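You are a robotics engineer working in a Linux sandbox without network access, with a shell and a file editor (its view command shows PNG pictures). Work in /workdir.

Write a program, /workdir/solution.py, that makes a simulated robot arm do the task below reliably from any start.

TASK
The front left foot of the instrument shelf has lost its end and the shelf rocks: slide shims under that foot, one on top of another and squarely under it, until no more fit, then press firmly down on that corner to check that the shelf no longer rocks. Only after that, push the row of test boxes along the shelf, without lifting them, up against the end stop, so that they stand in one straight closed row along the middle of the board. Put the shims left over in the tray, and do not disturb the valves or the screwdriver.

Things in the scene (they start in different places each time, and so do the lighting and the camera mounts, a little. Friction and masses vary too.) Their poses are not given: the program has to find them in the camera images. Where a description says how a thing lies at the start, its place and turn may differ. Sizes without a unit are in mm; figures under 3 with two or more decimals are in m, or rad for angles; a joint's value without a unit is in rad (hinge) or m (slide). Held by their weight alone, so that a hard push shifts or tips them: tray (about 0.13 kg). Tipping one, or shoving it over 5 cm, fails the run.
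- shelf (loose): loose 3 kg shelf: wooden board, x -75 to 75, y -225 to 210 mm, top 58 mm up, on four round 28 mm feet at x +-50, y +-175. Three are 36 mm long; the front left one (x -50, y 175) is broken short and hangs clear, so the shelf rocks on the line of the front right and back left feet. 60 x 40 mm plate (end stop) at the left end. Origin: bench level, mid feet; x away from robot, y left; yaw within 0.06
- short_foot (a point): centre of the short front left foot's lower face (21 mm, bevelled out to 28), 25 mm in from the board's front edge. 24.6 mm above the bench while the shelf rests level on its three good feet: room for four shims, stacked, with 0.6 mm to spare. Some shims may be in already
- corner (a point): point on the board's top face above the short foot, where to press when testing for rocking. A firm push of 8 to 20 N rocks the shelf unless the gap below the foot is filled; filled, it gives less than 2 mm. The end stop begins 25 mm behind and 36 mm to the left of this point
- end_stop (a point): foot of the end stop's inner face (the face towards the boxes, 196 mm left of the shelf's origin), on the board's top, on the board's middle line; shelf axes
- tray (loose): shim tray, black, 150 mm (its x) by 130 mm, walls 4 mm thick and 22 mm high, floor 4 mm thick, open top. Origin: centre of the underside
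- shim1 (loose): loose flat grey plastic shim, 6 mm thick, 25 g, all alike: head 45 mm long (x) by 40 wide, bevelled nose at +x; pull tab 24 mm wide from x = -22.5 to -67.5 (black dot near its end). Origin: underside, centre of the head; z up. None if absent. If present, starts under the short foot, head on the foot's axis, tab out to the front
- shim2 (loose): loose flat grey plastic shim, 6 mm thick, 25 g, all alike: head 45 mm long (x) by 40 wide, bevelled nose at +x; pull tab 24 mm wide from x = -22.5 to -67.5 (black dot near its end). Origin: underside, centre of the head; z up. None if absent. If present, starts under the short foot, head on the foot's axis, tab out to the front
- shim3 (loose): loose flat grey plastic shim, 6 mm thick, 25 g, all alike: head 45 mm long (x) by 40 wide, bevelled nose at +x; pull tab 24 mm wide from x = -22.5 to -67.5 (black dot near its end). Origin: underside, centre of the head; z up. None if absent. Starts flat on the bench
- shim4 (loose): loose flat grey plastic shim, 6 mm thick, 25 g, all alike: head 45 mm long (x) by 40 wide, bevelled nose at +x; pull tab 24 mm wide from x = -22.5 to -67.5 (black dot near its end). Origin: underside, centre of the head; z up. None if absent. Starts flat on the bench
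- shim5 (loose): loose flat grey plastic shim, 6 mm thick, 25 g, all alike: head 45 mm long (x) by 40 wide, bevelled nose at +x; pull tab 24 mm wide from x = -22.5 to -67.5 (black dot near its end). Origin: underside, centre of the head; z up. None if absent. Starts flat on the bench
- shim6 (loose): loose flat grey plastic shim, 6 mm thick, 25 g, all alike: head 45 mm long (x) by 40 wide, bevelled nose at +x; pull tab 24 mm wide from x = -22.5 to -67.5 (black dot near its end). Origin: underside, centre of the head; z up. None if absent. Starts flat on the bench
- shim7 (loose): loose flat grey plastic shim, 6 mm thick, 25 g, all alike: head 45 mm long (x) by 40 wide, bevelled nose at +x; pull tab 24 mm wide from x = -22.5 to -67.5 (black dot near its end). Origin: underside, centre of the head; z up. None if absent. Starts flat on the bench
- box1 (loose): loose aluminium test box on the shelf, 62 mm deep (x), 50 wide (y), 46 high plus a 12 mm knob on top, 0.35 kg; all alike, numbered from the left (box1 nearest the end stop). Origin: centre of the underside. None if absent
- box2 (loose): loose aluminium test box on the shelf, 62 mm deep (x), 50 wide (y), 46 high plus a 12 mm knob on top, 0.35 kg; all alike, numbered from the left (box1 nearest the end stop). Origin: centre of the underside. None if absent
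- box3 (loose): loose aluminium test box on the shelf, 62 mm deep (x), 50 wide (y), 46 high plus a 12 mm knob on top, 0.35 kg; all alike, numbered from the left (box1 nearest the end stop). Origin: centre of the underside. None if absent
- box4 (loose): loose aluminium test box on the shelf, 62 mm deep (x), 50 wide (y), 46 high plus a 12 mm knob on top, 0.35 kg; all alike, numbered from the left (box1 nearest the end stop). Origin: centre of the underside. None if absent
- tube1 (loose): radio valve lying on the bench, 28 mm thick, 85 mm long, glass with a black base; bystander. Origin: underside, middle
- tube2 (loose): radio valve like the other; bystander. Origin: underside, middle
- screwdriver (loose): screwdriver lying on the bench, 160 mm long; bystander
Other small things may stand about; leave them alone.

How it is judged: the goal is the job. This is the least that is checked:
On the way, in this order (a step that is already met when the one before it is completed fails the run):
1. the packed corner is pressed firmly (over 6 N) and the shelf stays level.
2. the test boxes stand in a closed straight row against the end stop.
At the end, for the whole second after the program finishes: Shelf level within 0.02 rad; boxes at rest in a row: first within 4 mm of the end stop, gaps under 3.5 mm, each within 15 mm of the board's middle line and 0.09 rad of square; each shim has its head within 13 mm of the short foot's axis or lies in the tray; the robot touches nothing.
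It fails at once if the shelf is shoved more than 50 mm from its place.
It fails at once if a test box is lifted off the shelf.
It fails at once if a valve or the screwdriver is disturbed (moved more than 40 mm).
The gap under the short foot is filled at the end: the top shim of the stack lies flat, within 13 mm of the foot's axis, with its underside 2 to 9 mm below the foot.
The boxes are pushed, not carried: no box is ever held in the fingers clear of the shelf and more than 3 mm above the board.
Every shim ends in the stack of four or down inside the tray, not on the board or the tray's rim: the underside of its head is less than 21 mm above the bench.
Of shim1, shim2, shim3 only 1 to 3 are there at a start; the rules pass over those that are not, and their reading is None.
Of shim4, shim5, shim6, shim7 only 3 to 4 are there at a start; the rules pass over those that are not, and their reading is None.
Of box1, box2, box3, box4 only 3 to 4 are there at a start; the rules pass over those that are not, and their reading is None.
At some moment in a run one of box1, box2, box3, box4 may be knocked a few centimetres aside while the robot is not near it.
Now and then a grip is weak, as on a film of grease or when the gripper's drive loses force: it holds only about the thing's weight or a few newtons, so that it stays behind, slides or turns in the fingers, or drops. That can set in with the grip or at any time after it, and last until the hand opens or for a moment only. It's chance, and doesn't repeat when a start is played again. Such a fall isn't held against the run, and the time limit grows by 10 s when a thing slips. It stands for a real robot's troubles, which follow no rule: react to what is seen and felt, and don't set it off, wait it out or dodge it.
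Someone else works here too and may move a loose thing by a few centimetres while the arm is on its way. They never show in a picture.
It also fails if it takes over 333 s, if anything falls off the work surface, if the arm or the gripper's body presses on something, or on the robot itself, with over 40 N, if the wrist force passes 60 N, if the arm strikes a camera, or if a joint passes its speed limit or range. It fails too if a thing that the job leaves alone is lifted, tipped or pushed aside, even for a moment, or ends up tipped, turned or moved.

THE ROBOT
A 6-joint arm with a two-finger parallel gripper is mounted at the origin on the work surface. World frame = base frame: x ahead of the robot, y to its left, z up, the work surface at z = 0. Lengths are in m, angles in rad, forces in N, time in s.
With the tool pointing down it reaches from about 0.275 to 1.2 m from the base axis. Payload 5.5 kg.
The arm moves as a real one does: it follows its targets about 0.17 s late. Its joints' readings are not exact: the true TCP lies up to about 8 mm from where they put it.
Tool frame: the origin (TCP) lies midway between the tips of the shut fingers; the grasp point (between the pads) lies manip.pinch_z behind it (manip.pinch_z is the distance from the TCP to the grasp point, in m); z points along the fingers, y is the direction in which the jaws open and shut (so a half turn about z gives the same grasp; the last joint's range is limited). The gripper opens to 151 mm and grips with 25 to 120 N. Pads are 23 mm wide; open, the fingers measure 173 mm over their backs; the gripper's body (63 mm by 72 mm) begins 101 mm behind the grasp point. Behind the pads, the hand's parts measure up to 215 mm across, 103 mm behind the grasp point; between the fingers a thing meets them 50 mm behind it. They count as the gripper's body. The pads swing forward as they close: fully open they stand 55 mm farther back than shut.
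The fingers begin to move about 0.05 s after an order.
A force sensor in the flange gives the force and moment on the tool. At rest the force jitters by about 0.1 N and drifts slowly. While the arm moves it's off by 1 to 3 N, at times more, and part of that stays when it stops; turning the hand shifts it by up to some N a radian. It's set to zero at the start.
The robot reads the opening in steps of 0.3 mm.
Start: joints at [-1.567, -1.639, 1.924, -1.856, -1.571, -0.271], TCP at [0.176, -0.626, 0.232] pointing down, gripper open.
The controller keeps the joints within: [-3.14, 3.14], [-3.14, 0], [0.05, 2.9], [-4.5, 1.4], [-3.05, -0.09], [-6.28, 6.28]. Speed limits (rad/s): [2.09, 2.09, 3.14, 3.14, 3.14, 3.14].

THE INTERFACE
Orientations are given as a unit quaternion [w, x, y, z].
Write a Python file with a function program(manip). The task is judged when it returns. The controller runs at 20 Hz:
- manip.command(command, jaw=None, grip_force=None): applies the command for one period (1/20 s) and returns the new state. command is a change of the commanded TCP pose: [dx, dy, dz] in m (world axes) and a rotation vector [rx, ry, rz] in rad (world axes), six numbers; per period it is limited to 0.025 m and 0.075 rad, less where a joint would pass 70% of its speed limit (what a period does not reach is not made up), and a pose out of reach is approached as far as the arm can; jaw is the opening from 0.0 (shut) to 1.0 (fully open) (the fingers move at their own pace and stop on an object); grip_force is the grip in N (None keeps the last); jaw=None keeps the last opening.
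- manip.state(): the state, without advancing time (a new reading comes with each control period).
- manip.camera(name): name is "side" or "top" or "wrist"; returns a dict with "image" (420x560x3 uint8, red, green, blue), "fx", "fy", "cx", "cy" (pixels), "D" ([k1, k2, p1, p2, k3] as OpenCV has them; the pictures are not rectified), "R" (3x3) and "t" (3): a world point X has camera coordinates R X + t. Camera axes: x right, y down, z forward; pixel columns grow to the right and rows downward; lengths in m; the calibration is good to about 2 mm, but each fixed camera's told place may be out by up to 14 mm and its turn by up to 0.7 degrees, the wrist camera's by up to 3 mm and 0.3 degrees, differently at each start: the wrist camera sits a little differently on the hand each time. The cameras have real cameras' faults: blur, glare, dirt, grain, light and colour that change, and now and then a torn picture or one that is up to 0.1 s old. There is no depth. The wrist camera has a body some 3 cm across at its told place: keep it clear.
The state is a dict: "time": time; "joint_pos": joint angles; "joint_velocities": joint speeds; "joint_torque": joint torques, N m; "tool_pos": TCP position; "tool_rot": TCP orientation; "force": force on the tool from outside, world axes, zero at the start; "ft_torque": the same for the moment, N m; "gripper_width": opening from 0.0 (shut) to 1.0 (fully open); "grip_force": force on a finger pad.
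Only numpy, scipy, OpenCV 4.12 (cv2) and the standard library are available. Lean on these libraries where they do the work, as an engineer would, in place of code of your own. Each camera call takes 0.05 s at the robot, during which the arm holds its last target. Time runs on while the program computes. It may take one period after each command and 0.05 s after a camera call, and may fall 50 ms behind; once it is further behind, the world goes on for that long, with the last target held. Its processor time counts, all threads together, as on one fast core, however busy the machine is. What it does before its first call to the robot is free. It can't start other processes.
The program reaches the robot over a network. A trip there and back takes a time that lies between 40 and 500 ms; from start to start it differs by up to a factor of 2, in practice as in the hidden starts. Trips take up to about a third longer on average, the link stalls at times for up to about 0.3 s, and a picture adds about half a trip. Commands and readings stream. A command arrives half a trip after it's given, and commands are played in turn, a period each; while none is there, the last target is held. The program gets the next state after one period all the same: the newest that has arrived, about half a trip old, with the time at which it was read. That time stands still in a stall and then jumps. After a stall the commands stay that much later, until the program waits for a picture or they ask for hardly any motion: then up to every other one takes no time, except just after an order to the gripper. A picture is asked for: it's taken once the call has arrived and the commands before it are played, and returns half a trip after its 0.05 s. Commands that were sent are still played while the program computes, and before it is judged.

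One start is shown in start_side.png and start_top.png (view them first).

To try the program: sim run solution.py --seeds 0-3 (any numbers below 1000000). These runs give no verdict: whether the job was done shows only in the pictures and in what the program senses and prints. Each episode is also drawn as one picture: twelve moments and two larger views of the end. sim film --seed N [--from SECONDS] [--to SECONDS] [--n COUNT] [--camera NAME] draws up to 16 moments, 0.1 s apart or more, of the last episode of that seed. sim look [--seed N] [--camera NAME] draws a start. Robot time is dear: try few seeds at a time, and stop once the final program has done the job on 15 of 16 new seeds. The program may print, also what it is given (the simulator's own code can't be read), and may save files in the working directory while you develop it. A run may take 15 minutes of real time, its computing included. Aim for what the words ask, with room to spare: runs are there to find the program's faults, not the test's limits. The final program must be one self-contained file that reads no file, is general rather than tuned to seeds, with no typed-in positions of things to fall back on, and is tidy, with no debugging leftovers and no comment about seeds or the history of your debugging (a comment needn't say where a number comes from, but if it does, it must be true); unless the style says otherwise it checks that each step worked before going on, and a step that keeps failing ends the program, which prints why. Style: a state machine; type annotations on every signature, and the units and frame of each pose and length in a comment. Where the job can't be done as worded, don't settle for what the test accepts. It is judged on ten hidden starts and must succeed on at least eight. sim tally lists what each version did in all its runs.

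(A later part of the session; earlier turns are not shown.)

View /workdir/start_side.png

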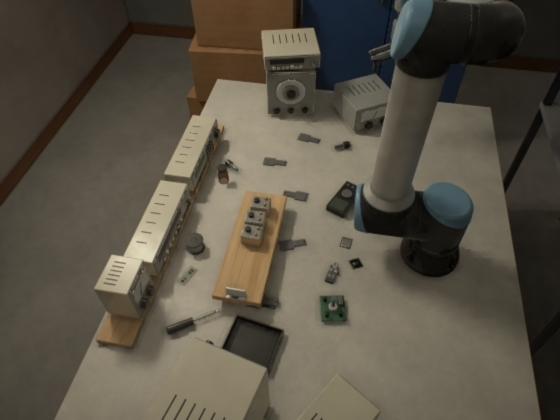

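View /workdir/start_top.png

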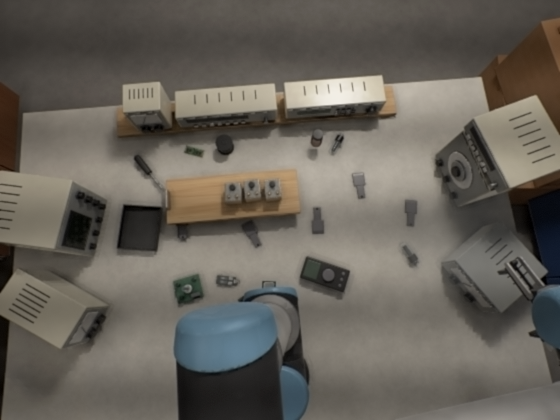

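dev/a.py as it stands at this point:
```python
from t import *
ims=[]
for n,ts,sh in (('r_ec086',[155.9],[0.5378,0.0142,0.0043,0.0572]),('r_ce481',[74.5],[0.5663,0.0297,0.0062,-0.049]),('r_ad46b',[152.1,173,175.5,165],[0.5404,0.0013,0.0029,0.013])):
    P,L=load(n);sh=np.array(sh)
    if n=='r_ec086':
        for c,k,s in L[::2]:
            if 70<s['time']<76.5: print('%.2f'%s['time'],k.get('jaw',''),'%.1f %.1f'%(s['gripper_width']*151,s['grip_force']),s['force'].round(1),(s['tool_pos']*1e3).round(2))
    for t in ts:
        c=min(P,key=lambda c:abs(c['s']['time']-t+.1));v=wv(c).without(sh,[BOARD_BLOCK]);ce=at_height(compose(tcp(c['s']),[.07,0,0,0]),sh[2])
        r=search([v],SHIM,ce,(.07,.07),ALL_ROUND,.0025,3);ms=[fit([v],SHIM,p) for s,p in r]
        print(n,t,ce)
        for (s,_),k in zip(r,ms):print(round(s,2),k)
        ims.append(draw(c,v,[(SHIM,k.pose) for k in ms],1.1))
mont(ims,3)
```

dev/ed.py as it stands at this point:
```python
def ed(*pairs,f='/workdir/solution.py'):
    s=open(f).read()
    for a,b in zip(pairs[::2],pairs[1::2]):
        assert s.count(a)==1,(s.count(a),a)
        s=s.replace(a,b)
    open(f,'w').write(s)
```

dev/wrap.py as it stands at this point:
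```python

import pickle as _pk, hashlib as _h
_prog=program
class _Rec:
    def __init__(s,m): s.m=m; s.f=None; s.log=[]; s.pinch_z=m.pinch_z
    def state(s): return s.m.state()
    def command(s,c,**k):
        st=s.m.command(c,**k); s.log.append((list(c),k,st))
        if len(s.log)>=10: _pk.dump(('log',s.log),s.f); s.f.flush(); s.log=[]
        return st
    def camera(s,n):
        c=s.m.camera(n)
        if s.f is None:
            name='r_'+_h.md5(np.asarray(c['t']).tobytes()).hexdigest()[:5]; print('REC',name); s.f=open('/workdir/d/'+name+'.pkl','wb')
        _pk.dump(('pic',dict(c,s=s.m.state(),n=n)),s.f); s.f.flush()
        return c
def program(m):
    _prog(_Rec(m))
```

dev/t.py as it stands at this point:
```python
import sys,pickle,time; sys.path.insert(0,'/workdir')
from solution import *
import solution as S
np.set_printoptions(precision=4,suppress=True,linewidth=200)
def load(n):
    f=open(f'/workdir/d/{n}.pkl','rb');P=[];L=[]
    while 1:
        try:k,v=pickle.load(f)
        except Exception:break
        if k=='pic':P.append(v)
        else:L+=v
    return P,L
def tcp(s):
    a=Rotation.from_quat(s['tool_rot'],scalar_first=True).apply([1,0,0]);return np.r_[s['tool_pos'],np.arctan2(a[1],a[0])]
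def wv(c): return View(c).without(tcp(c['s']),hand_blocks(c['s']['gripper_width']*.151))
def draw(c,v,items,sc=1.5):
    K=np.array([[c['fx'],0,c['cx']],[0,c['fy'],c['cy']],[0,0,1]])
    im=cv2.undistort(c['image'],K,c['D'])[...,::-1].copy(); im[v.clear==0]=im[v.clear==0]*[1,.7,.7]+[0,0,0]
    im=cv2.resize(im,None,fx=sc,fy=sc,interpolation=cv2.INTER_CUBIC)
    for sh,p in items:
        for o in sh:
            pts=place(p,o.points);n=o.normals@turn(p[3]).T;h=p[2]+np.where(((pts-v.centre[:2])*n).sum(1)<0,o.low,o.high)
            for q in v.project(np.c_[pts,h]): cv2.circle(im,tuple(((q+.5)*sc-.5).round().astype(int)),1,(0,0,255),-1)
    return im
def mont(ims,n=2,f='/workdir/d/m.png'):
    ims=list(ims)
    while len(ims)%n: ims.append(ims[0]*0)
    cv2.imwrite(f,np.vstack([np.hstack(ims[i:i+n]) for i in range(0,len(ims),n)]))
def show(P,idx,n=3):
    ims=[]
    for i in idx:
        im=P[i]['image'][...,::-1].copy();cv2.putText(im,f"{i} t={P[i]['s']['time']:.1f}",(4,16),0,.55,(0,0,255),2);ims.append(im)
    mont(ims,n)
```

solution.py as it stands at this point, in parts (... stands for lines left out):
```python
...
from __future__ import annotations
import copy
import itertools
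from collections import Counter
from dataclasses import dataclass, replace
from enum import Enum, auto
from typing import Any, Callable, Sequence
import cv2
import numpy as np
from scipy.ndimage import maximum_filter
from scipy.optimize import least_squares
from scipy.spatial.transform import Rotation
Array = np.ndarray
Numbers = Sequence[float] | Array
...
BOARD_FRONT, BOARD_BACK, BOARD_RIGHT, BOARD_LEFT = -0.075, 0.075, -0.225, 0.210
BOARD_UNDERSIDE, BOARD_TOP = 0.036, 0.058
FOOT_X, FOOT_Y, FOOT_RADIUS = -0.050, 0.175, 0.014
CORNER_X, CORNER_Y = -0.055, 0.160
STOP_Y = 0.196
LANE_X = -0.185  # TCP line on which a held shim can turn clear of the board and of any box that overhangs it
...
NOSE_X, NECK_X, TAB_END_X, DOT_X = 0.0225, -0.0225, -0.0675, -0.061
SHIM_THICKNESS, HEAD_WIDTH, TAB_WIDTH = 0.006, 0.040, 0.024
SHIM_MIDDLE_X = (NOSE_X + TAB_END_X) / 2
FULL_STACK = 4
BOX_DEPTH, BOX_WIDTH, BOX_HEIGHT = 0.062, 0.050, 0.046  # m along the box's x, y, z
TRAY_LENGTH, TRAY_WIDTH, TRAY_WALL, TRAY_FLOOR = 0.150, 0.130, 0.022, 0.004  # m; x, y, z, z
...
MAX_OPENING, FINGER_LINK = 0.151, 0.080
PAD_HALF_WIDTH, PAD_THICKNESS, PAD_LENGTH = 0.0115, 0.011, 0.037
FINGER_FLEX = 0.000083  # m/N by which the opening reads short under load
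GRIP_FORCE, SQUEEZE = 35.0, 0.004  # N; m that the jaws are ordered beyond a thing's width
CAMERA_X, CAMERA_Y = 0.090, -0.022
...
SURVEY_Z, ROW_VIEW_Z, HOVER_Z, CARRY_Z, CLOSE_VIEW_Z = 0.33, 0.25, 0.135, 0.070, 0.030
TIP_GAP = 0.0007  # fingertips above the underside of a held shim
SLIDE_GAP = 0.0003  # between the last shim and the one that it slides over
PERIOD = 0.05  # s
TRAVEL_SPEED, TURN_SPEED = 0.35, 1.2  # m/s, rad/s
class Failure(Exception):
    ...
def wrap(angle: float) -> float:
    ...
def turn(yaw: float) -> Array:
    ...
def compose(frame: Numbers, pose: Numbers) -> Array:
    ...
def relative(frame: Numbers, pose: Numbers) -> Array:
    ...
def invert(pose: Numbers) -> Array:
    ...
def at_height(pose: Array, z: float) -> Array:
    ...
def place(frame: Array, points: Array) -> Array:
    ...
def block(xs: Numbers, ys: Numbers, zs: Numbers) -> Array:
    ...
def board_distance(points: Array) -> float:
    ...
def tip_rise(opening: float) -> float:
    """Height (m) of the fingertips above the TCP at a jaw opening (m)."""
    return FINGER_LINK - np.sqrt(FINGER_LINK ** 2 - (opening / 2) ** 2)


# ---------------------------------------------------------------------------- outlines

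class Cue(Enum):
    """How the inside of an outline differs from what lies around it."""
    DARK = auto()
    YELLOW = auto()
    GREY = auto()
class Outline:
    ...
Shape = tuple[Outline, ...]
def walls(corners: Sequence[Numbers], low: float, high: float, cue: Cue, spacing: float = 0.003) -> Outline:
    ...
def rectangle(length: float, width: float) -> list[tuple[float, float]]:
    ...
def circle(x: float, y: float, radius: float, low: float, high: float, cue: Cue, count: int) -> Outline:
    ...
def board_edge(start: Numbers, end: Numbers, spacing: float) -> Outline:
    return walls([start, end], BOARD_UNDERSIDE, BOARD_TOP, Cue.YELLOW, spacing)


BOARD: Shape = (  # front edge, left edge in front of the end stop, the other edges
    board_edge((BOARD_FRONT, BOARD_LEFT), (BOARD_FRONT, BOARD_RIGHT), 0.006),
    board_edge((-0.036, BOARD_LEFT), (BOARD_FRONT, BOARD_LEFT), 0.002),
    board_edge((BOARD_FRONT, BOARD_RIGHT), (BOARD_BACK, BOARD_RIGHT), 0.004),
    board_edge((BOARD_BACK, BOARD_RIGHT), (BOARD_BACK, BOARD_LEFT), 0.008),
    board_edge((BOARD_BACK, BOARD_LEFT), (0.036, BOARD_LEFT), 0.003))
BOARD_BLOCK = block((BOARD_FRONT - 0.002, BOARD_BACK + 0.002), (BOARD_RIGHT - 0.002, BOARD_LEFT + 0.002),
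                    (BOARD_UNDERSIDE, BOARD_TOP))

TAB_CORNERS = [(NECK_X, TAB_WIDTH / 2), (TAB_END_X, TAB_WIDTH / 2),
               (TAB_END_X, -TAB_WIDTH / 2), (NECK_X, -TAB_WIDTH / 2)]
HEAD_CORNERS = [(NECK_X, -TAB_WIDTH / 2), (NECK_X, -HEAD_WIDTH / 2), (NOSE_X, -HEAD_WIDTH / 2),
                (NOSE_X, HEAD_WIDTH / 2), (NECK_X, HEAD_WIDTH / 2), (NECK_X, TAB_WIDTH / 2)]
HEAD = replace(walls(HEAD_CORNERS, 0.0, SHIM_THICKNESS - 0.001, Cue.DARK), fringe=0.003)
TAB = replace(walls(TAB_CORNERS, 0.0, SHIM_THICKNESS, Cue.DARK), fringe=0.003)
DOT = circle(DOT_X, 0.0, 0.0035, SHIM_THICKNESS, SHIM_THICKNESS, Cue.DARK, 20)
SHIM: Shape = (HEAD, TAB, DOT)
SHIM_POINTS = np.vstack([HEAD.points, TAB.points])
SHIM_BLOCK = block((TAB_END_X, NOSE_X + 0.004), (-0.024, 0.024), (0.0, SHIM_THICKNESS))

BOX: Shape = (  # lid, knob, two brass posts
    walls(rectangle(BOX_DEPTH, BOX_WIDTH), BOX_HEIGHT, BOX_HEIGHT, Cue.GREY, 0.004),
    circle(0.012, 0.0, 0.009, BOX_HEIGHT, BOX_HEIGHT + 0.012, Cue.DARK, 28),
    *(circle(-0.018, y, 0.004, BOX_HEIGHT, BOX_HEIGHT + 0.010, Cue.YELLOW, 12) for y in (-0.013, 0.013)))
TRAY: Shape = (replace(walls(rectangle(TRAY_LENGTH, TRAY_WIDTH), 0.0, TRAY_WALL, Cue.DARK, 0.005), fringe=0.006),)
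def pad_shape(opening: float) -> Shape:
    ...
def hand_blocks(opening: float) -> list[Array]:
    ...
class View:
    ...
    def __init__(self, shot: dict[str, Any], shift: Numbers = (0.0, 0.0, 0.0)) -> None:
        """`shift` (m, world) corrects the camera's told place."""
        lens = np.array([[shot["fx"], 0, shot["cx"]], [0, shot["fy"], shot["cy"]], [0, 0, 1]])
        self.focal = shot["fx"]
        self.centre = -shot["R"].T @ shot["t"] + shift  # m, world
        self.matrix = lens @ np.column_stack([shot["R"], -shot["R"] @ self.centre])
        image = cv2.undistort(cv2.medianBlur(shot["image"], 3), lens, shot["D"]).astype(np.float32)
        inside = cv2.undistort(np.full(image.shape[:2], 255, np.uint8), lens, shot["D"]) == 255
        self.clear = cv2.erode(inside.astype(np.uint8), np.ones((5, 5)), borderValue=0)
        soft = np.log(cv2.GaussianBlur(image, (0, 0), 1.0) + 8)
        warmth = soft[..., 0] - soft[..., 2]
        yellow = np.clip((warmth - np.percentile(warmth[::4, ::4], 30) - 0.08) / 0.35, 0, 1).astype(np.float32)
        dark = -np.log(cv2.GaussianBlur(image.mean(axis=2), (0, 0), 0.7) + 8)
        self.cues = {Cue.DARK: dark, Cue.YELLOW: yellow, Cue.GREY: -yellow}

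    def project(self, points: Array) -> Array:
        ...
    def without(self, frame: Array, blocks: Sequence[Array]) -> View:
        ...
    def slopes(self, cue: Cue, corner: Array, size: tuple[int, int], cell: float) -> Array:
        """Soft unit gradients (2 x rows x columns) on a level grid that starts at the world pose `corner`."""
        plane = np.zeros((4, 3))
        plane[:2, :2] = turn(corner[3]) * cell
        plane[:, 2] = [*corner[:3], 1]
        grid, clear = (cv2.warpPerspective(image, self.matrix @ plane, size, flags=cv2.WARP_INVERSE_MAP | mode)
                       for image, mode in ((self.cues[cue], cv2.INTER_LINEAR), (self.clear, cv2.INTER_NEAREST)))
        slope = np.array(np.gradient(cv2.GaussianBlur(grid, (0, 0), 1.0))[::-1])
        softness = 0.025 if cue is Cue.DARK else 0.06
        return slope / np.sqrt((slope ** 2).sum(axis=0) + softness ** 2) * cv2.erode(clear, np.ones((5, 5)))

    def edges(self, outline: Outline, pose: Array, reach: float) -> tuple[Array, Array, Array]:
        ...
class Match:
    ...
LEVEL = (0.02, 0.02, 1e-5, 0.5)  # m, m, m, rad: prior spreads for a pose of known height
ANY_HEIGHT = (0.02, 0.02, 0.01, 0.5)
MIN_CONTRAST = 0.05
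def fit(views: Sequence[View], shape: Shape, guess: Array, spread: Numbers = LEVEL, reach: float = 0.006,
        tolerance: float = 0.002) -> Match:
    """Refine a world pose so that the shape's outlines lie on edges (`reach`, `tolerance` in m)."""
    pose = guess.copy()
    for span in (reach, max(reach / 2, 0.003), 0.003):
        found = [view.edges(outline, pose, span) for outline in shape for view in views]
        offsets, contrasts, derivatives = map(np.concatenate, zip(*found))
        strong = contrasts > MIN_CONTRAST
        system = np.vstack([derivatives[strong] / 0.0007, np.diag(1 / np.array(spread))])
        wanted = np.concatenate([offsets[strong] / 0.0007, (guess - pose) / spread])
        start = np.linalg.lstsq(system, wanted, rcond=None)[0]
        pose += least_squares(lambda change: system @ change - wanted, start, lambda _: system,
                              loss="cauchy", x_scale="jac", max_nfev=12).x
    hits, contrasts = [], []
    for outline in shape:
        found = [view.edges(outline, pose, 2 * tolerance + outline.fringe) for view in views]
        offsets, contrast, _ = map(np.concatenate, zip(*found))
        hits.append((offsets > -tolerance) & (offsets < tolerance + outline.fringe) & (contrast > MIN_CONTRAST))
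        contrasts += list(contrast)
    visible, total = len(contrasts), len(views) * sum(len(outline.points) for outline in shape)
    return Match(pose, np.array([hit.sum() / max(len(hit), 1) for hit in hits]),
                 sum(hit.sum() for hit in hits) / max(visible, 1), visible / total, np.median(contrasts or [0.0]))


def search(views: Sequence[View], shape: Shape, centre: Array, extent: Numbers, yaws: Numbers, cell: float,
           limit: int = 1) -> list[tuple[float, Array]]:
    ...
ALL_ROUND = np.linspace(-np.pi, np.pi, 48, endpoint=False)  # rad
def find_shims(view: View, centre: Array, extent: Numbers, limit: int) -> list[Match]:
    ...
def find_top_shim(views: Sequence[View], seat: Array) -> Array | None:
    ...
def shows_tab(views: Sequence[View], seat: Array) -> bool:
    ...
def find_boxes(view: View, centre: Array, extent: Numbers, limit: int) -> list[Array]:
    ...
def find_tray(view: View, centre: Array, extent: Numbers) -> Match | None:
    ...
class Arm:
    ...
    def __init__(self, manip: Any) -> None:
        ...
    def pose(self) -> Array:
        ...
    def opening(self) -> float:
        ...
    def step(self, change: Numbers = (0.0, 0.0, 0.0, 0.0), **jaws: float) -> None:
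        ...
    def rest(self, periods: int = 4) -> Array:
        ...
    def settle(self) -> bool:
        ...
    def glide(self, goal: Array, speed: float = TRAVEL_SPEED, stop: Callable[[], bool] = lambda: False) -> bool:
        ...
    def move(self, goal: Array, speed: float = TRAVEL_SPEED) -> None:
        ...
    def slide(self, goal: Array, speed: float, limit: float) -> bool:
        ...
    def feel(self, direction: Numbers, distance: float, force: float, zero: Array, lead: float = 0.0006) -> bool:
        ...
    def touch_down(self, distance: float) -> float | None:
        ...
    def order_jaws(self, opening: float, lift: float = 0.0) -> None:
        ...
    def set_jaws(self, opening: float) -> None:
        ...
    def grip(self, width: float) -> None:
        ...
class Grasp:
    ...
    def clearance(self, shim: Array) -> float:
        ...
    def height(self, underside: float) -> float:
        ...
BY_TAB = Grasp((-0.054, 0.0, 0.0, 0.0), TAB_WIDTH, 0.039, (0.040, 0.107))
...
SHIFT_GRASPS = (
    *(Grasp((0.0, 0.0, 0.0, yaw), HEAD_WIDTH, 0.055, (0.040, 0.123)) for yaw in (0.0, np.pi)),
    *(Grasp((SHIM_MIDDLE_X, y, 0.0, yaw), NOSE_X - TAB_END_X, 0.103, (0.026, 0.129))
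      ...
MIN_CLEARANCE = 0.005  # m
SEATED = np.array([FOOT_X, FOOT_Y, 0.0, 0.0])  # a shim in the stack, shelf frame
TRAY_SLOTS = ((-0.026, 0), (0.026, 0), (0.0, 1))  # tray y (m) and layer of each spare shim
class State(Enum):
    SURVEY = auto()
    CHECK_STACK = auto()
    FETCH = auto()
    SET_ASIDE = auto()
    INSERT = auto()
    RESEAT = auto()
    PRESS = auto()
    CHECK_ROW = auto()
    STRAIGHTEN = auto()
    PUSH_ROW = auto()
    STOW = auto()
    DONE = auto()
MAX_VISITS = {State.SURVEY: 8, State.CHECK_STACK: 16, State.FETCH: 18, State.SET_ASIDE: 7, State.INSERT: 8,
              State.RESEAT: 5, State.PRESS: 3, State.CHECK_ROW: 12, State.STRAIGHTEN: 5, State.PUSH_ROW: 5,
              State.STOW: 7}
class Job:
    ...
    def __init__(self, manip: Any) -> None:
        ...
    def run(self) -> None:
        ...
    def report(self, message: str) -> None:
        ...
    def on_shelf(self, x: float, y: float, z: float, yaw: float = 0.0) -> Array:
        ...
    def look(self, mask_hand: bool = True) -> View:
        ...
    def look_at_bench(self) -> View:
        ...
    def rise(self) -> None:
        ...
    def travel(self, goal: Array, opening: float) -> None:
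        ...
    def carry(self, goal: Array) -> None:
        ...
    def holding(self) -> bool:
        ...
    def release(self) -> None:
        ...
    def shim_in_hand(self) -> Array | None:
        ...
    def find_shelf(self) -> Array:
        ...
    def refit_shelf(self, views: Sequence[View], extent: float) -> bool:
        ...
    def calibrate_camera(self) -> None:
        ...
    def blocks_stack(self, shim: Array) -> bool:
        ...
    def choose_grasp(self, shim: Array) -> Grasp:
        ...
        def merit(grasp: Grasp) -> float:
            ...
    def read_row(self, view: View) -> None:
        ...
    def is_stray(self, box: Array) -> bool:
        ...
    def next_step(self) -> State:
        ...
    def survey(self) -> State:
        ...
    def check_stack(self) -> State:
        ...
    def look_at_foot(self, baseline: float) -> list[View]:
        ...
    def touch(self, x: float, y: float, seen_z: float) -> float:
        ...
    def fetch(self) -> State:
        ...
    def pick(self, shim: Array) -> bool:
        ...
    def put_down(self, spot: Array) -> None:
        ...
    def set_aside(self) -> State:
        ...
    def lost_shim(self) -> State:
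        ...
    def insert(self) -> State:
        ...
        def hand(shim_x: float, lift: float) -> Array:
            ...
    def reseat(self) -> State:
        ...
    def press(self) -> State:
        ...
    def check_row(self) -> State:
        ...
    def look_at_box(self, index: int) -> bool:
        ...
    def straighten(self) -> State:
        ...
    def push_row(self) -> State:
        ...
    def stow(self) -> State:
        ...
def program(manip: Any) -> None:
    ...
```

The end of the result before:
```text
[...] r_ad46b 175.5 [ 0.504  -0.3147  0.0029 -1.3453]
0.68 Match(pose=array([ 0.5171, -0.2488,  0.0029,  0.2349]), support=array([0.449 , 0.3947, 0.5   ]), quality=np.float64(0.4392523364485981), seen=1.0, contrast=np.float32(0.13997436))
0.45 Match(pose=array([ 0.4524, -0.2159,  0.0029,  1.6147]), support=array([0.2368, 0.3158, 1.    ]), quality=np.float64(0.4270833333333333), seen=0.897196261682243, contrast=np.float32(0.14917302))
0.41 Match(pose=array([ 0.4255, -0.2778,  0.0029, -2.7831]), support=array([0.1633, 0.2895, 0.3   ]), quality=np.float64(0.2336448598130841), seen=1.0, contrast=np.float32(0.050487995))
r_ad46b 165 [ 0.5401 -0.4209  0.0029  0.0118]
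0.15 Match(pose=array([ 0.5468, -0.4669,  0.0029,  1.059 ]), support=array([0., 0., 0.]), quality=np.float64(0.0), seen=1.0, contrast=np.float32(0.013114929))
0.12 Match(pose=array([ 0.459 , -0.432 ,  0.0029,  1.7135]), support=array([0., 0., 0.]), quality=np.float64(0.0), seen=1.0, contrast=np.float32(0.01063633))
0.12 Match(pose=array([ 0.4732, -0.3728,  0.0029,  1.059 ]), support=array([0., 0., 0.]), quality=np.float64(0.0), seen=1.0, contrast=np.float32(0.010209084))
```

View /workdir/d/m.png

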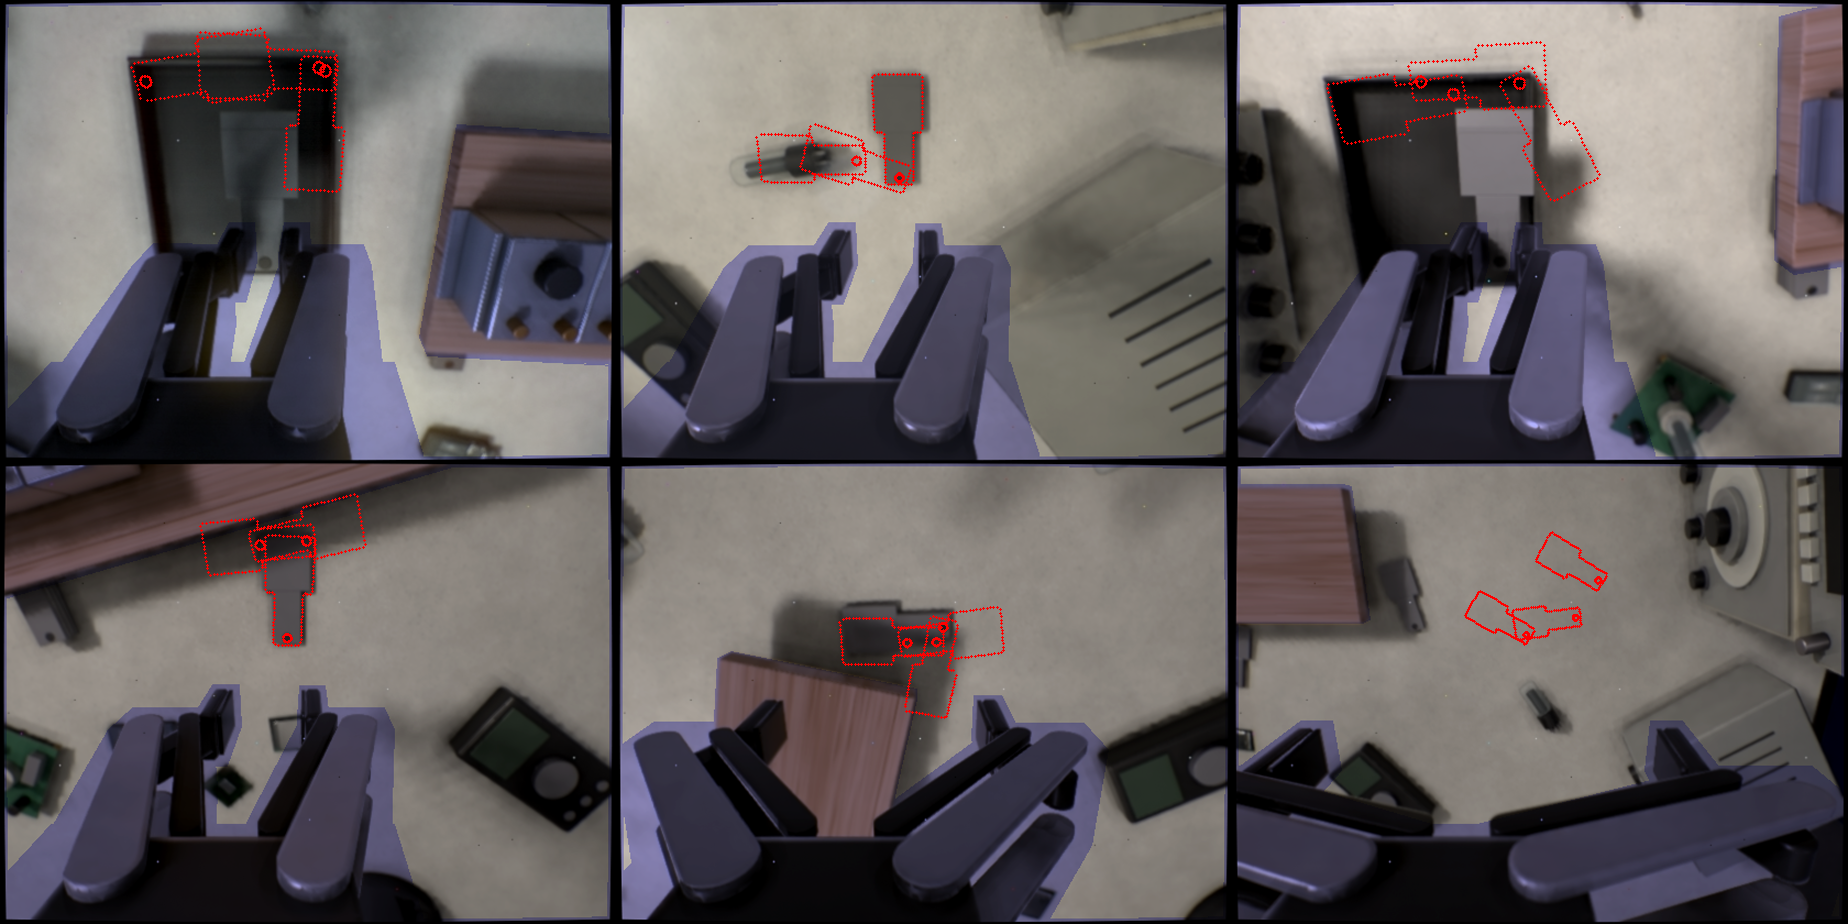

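```bash
cd /workdir/dev; cat > a.py <<'E'
from t import *
ims=[]
for n,ts in (('r_ec086',[155.9,26]),('r_ce481',[74.5]),('r_ad46b',[173,175.5]),('r_647dc',[27])):
    P,L=load(n)
    for t in ts:
        c=min(P,key=lambda c:abs(c['s']['time']-t+.1));im=c['image'][30:250,130:400].astype('f4')
        g=np.log(im.mean(2)+8);s=np.log(cv2.GaussianBlur(im,(0,0),1.2)+8);ch=s[...,2]-s[...,0];ch-=np.median(ch)
        a=(255*(im[...,::-1]/im.max())**.7).astype('u1');b=cv2.cvtColor(np.clip(100+ch*700,0,255).astype('u1'),8)
        ims+=[cv2.resize(x,None,fx=1.7,fy=1.7,interpolation=cv2.INTER_CUBIC) for x in (a,b)]
mont(ims,4)
E
python3 a.py 2>&1
```

View /workdir/d/m.png

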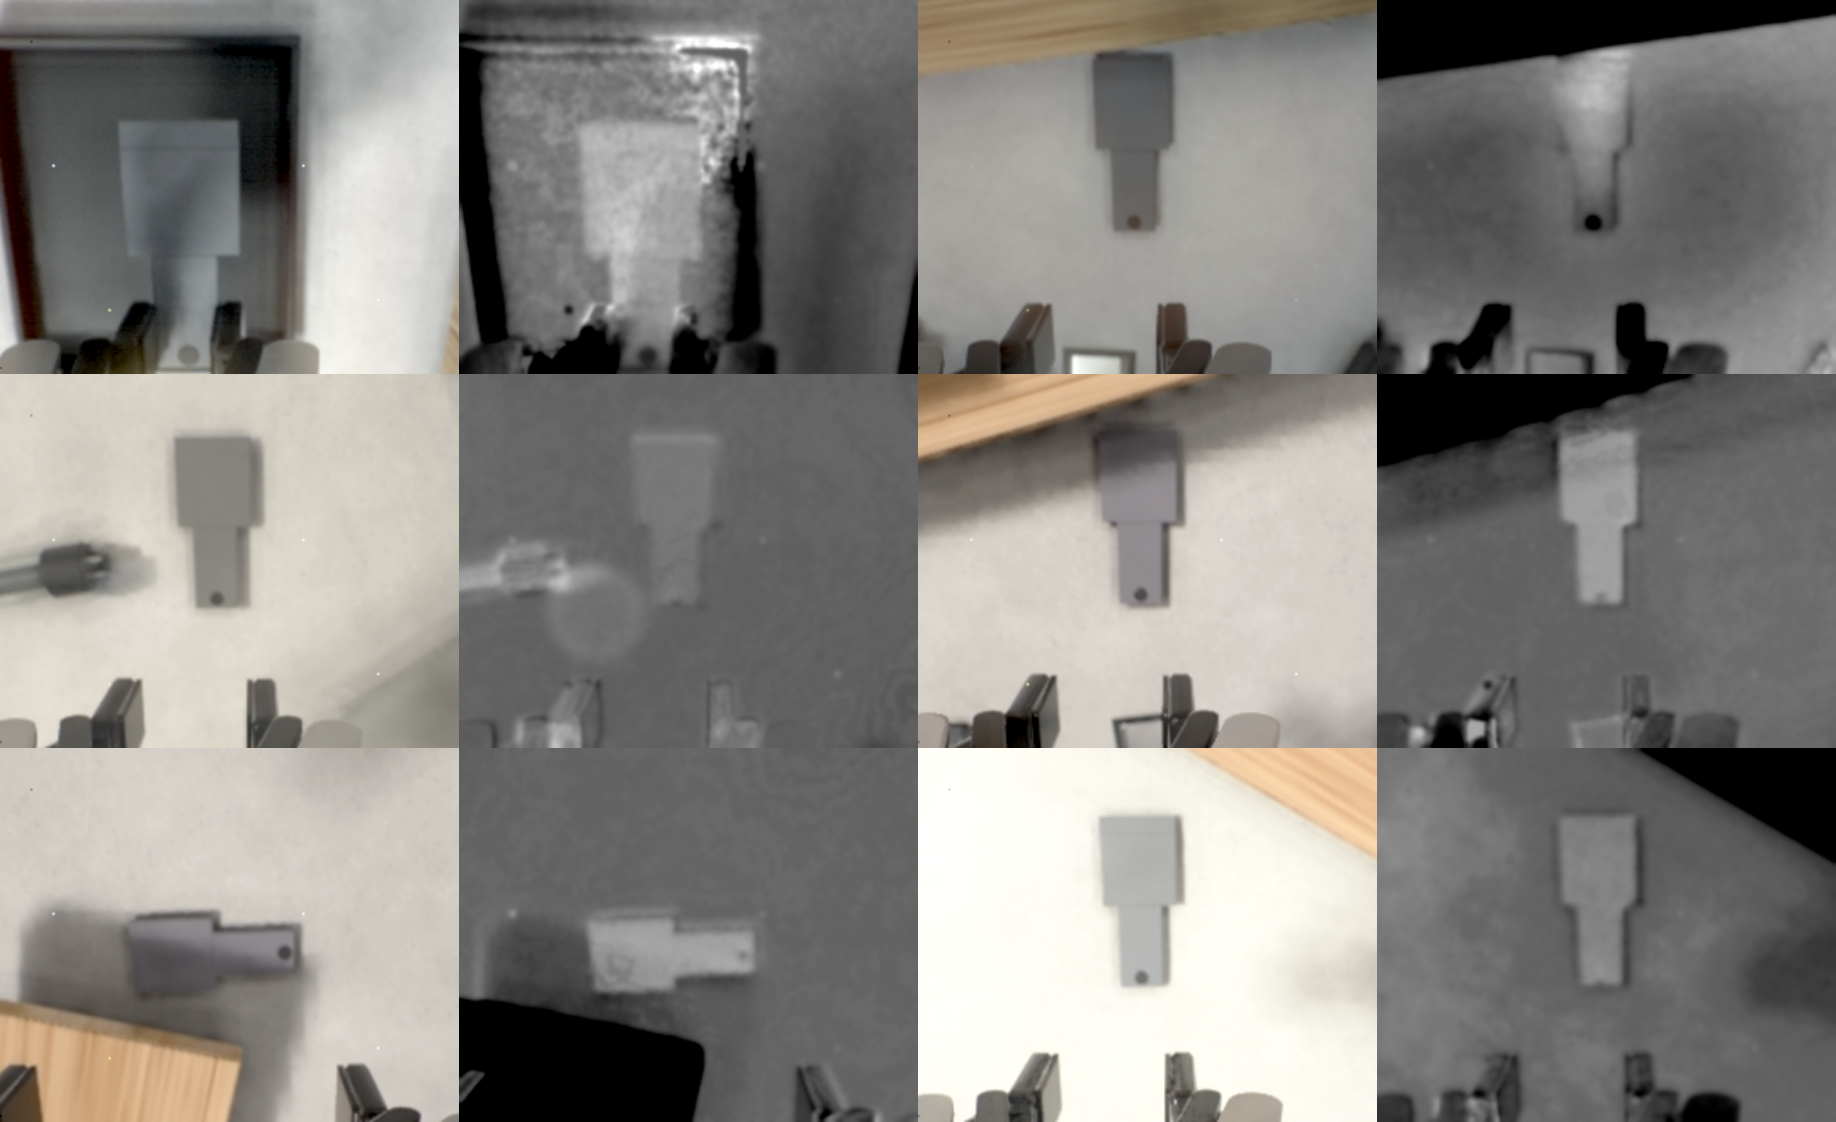

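```bash
cd /workdir/dev; python3 - <<'E'
from ed import ed
ed('''    YELLOW = auto()
''','''    SLATE = auto()  # darker and bluer, which tells a shim from a shadow
    YELLOW = auto()
''',
'''        self.cues = {Cue.DARK: dark, Cue.YELLOW''','''        slate = (dark + 4 * np.clip(np.median(warmth[::4, ::4][yellow[::4, ::4] == 0]) - warmth, -0.08, 0.2)).astype(np.float32)
        self.cues = {Cue.DARK: dark, Cue.SLATE: slate, Cue.YELLOW''',
'softness = 0.025 if cue is Cue.DARK else 0.06','softness = 0.04 if cue is Cue.DARK else 0.07',
'0.001, Cue.DARK), fringe=0.003)','0.001, Cue.SLATE), fringe=0.004)',
'SHIM_THICKNESS, Cue.DARK), fringe=0.003)','SHIM_THICKNESS, Cue.SLATE), fringe=0.004)',
'''        hits.append((offsets > -tolerance) & (offsets < tolerance + outline.fringe) & (contrast > MIN_CONTRAST))''',
'''        floor = max(MIN_CONTRAST, 0.25 * np.median(contrast)) if len(contrast) else 0.0
        hits.append((offsets > -tolerance) & (offsets < tolerance + outline.fringe) & (contrast > floor))''')
ed('''        if s.f is None:
            name='r_'+_h.md5(np.asarray(c['t']).tobytes()).hexdigest()[:5]; print('REC',name); s.f=open('/workdir/d/'+name+'.pkl','wb')
''','''        if s.f is None:
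            s.name='r_'+_h.md5(np.asarray(c['t']).tobytes()).hexdigest()[:5]; print('REC',s.name); s.k=0
        if s.k%60==0: s.f=open('/workdir/d/'+s.name+'.pkl'+'x'*(s.k//60),'wb')
        s.k+=1
''',f='wrap.py')
ed('''    f=open(f'/workdir/d/{n}.pkl','rb');P=[];L=[]
    while 1:
        try:k,v=pickle.load(f)
        except Exception:break
        if k=='pic':P.append(v)
        else:L+=v
''','''    import glob;P=[];L=[]
    for fn in sorted(glob.glob(f'/workdir/d/{n}.pkl*')):
      f=open(fn,'rb')
      while 1:
        try:k,v=pickle.load(f)
        except Exception:break
        if k=='pic':P.append(v)
        else:L+=v
''',f='t.py')
E
cat > a.py <<'E'
from t import *
for n,sh,ts in (('r_647dc',[0.5871,0.0996,0.0054,-0.0551],[27,66]),('r_ec086',[0.5378,0.0142,0.0043,0.0572],[26,51.5]),('r_ce481',[0.5663,0.0297,0.0062,-0.049],[74.5,21.6]),('r_ad46b',[0.5404,0.0013,0.0049,0.013],[173,175.5])):
    P,L=load(n);sh=np.array(sh)
    for c in P[1:4]+[min(P,key=lambda c:abs(c['s']['time']-t+.1)) for t in ts]:
        v=wv(c).without(sh,[BOARD_BLOCK]);p=tcp(c['s']);hi=p[2]>.3
        ce=at_height(compose(p,[-.04,-.022,0,0] if hi else [.07,0,0,0]),sh[2])
        r=search([v],SHIM,ce,(.22,.34) if hi else (.07,.07),ALL_ROUND,.0025,9 if hi else 3);ms=[fit([v],SHIM,p) for s,p in r]
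        print(n,'%.1f'%c['s']['time'])
        for (s,_),k in zip(r,ms):
            if k.quality>.5:print('   ',round(s,2),k.pose.round(3),k.support.round(2),'q %.2f seen %.2f c %.2f'%(k.quality,k.seen,k.contrast))
for n,sh,t,tr in (('r_ec086',[0.5378,0.0142,0.0043,0.0572],155.9,[0.55254645,0.36562766,0.005,0.1145]),('r_ad46b',[0.5404,0.0013,0.0049,0.013],152.1,[0.55178555,0.41217185,0.007,-0.1617])):
    P,L=load(n);c=min(P,key=lambda c:abs(c['s']['time']-t+.1));v=wv(c).without(np.array(sh),[BOARD_BLOCK]).without(compose(tcp(c['s']), invert(BY_TAB.pose)), [SHIM_BLOCK])
    for s,p in search([v],TRAY,np.array(tr),(.07,.07),np.linspace(-.4,.4,7),.004,3):
        m=fit([v],TRAY,p,reach=.012,tolerance=.003);print(s,m);
        if s>.4:print((v.edges(TRAY[0],m.pose,.012)[0]*1e3).round(0))
E
python3 a.py 2>&1
```

```text
r_647dc 3.1
    0.84 [ 0.366 -0.276  0.005 -0.064] [1. 1. 1.] q 1.00 seen 1.00 c 0.35
    0.82 [ 0.414 -0.372  0.005  0.038] [0.98 1.   1.  ] q 0.99 seen 1.00 c 0.32
    0.81 [ 0.516 -0.222  0.005  2.936] [1. 1. 1.] q 1.00 seen 1.00 c 0.34
    0.78 [ 0.573 -0.41   0.005  0.313] [1. 1. 1.] q 1.00 seen 1.00 c 0.27
    0.55 [ 0.578 -0.705  0.005 -1.643] [0.75 0.66 0.3 ] q 0.61 seen 0.84 c 0.59
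    0.55 [ 0.336 -0.487  0.005 -2.279] [0.49 0.63 0.75] q 0.60 seen 0.91 c 0.19
    0.54 [ 0.275 -0.169  0.005 -2.103] [0.35 0.84 0.55] q 0.56 seen 1.00 c 0.30
    0.52 [ 0.206 -0.206  0.005 -1.857] [0.61 0.45 0.45] q 0.52 seen 1.00 c 0.27
r_647dc 5.3
    0.86 [ 0.368 -0.271  0.005 -0.071] [1. 1. 1.] q 1.00 seen 1.00 c 0.43
    0.85 [ 0.518 -0.218  0.005  2.929] [1. 1. 1.] q 1.00 seen 1.00 c 0.38
    0.73 [0.456 0.112 0.005 0.427] [1. 1. 1.] q 1.00 seen 1.00 c 0.24
    0.6 [ 0.291  0.231  0.005 -0.573] [0.65 0.66 0.65] q 0.65 seen 1.00 c 0.37
    0.53 [0.285 0.283 0.005 2.57 ] [0.63 0.39 0.6 ] q 0.54 seen 1.00 c 0.29
    0.5 [ 0.228  0.254  0.005 -2.417] [0.38 0.53 0.8 ] q 0.54 seen 0.81 c 0.40
r_647dc 7.5
    0.77 [0.456 0.116 0.005 0.429] [1.   0.89 1.  ] q 0.96 seen 1.00 c 0.31
    0.6 [0.454 0.675 0.005 2.334] [0.59 0.42 0.85] q 0.58 seen 1.00 c 0.32
r_647dc 27.5
    0.88 [0.456 0.111 0.005 0.439] [1. 1. 1.] q 1.00 seen 1.00 c 0.37
r_647dc 65.6
    0.88 [ 0.365 -0.277  0.005 -0.055] [1. 1. 1.] q 1.00 seen 1.00 c 0.33
    0.4 [ 0.264 -0.232  0.005 -1.93 ] [0.72 0.44 0.8 ] q 0.63 seen 0.87 c 0.17
r_ec086 3.1
    0.88 [ 0.584 -0.27   0.004  0.101] [1.  1.  0.9] q 0.98 seen 1.00 c 0.58
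    0.85 [ 0.471 -0.469  0.004 -0.224] [1.   1.   0.95] q 0.99 seen 1.00 c 0.44
    0.84 [ 0.373 -0.205  0.004 -3.118] [1. 1. 1.] q 1.00 seen 1.00 c 0.42
    0.78 [ 0.398 -0.384  0.004 -0.512] [1.   0.97 0.9 ] q 0.97 seen 1.00 c 0.27
    0.68 [ 0.277 -0.174  0.004  0.875] [0.76 0.53 0.7 ] q 0.66 seen 1.00 c 0.28
    0.62 [ 0.584 -0.696  0.004 -1.549] [0.61 0.71 0.35] q 0.60 seen 1.00 c 0.59
    0.58 [ 0.225 -0.271  0.004 -1.87 ] [0.76 0.39 0.25] q 0.53 seen 1.00 c 0.25
r_ec086 5.3
    0.89 [ 0.375 -0.203  0.004 -3.108] [1. 1. 1.] q 1.00 seen 1.00 c 0.49
    0.88 [ 0.401 -0.381  0.004 -0.521] [0.98 1.   1.  ] q 0.99 seen 1.00 c 0.67
    0.87 [ 0.586 -0.269  0.004  0.093] [1.   1.   0.95] q 0.99 seen 1.00 c 0.54
    0.72 [ 0.436 -0.025  0.004 -0.074] [1. 1. 1.] q 1.00 seen 0.85 c 0.40
    0.53 [ 0.24   0.093  0.004 -2.615] [0.84 0.13 0.8 ] q 0.58 seen 1.00 c 0.19
    0.52 [ 0.277 -0.178  0.004  0.517] [0.49 0.5  0.85] q 0.56 seen 1.00 c 0.26
r_ec086 7.6
    0.64 [ 0.436 -0.021  0.004 -0.082] [0.97 1.   1.  ] q 0.99 seen 0.85 c 0.40
    0.51 [0.274 0.317 0.004 1.851] [0.71 0.63 0.5 ] q 0.64 seen 1.00 c 0.17
r_ec086 25.6
    0.79 [ 0.437 -0.026  0.004 -0.072] [0.96 1.   1.  ] q 0.98 seen 1.00 c 0.34
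    0.3 [ 0.476 -0.1    0.004 -1.286] [0.55 0.59 0.7 ] q 0.61 seen 0.58 c 0.08
r_ec086 51.3
    0.9 [ 0.584 -0.271  0.004  0.099] [1. 1. 1.] q 1.00 seen 1.00 c 0.46
r_ce481 2.9
    0.81 [ 0.565 -0.348  0.006  0.43 ] [1. 1. 1.] q 1.00 seen 1.00 c 0.37
    0.81 [ 0.387 -0.232  0.006 -3.076] [1. 1. 1.] q 1.00 seen 1.00 c 0.36
    0.8 [ 0.452 -0.525  0.006 -0.053] [1. 1. 1.] q 1.00 seen 1.00 c 0.30
    0.56 [ 0.192 -0.324  0.006 -2.541] [0.65 0.39 0.35] q 0.50 seen 1.00 c 0.29
    0.53 [ 0.255 -0.299  0.006 -2.741] [0.39 0.66 0.7 ] q 0.54 seen 1.00 c 0.25
r_ce481 4.9
    0.82 [ 0.566 -0.345  0.006  0.429] [0.98 1.   1.  ] q 0.99 seen 1.00 c 0.51
    0.77 [ 0.388 -0.228  0.006 -3.081] [1. 1. 1.] q 1.00 seen 1.00 c 0.32
    0.77 [ 0.431  0.09   0.006 -0.103] [0.98 1.   1.  ] q 0.99 seen 1.00 c 0.33
    0.39 [ 0.51  -0.233  0.006 -0.148] [0.4  0.66 1.  ] q 0.62 seen 0.92 c 0.14
r_ce481 7.0
    0.78 [ 0.43   0.094  0.006 -0.125] [1. 1. 1.] q 1.00 seen 1.00 c 0.33
    0.63 [0.575 0.645 0.006 1.646] [0.41 0.76 0.45] q 0.54 seen 1.00 c 0.36
    0.59 [0.261 0.282 0.006 2.209] [0.53 0.58 0.55] q 0.55 seen 1.00 c 0.33
r_ce481 74.8
    0.84 [ 0.451 -0.526  0.006 -0.043] [1. 1. 1.] q 1.00 seen 1.00 c 0.33
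    0.44 [ 0.404 -0.519  0.006 -1.638] [0.53 0.61 0.6 ] q 0.57 seen 1.00 c 0.21
r_ce481 21.5
    0.85 [ 0.43   0.091  0.006 -0.107] [1. 1. 1.] q 1.00 seen 1.00 c 0.36
    0.38 [ 0.43   0.088  0.006 -3.239] [0.84 0.03 0.45] q 0.52 seen 0.93 c 0.07
r_ad46b 2.9
    0.82 [ 0.542 -0.378  0.005  0.351] [1.   0.97 1.  ] q 0.99 seen 1.00 c 0.41
    0.82 [ 0.397 -0.331  0.005 -0.067] [0.98 1.   1.  ] q 0.99 seen 1.00 c 0.37
    0.81 [ 0.371 -0.207  0.005  3.009] [1.   0.97 1.  ] q 0.99 seen 1.00 c 0.47
    0.74 [ 0.513 -0.261  0.005  0.241] [1.   0.95 1.  ] q 0.98 seen 1.00 c 0.35
r_ad46b 5.0
    0.85 [ 0.544 -0.375  0.005  0.359] [1. 1. 1.] q 1.00 seen 1.00 c 0.52
    0.84 [ 0.399 -0.329  0.005 -0.073] [1. 1. 1.] q 1.00 seen 1.00 c 0.43
    0.81 [ 0.373 -0.206  0.005  3.028] [1.   0.97 1.  ] q 0.99 seen 1.00 c 0.42
    0.69 [ 0.431 -0.024  0.005 -0.277] [1. 1. 1.] q 1.00 seen 0.91 c 0.42
    0.68 [0.309 0.161 0.005 1.446] [0.43 0.47 0.85] q 0.52 seen 1.00 c 0.34
    0.67 [ 0.515 -0.26   0.005  0.221] [0.94 0.95 1.  ] q 0.96 seen 0.87 c 0.45
r_ad46b 7.1
    0.75 [ 0.431 -0.02   0.005 -0.284] [0.97 0.95 1.  ] q 0.97 seen 0.91 c 0.48
    0.66 [ 0.277  0.282  0.005 -2.109] [0.55 0.47 0.45] q 0.50 seen 1.00 c 0.63
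    0.59 [0.507 0.474 0.005 1.213] [0.33 0.63 0.75] q 0.51 seen 1.00 c 0.23
    0.54 [ 0.484  0.372  0.005 -1.629] [0.51 0.74 0.7 ] q 0.63 seen 1.00 c 0.23
r_ad46b 173.1
    0.84 [ 0.431 -0.025  0.005 -0.255] [1. 1. 1.] q 1.00 seen 1.00 c 0.41
r_ad46b 175.6
    0.8 [ 0.515 -0.264  0.005  0.22 ] [1. 1. 1.] q 1.00 seen 1.00 c 0.44
0.6558974385261536 Match(pose=array([0.5491, 0.3604, 0.005 , 0.1628]), support=array([0.7436]), quality=np.float64(0.7435897435897436), seen=0.6964285714285714, contrast=np.float32(0.81762993))
[-1. -1. -1. -4. -3. -3. -3. -3. -3. -3. -2. -2. -2. -1. -1. -1. -1. -1. -1. -0.  0.  0.  0.  1. -4. -4. -4. -1. -1. -1. -0. -0.  0.  0.  1. -3. -3. -3. -3. -3. -3. -3. -5. -5. -5. -2. -5. -4. -4.
 -4. -3.  1.  0. -4.  0.  0.  0.  1.  1.  1.  2.  2. -3. -3. -2. -2. -2. -2. -1. -1. -1. -1. -0. -0. -0. -0.  1.  5.]
0.004230750259011984 Match(pose=array([0.6007, 0.4592, 0.005 , 1.0009]), support=array([0.1636]), quality=np.float64(0.16363636363636364), seen=0.49107142857142855, contrast=np.float32(0.031418562))
-0.040527861565351486 Match(pose=array([ 0.4884,  0.2937,  0.005 , -0.4241]), support=array([0.0769]), quality=np.float64(0.07692307692307693), seen=0.3482142857142857, contrast=np.float32(0.005305767))
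0.46918731927871704 Match(pose=array([ 0.5394,  0.4313,  0.007 , -0.1497]), support=array([0.931]), quality=np.float64(0.9310344827586207), seen=0.5178571428571429, contrast=np.float32(1.2908182))
[ 0.  0. -0. -0.  0. -1. -0. -0. -0. -1. -1. -0. -0.  0. -1.  0.  0.  2.  1.  1.  2.  2.  1.  1.  1.  1. -6. -7. -7.  6.  5. -9.  1.  3.  1.  0.  0.  0.  0.  0. -1. -0.  0.  0.  0.  0.  0. -0. -0.
 -0.  0. -0.  0.  0. -0. -1. -1. -1.]
0.25929802656173706 Match(pose=array([ 0.5353,  0.4022,  0.007 , -0.1409]), support=array([0.4247]), quality=np.float64(0.4246575342465753), seen=0.6517857142857143, contrast=np.float32(0.09489608))
0.1864616870880127 Match(pose=array([ 0.5477,  0.4805,  0.007 , -0.2145]), support=array([0.7121]), quality=np.float64(0.7121212121212122), seen=0.5892857142857143, contrast=np.float32(0.5614908))
```

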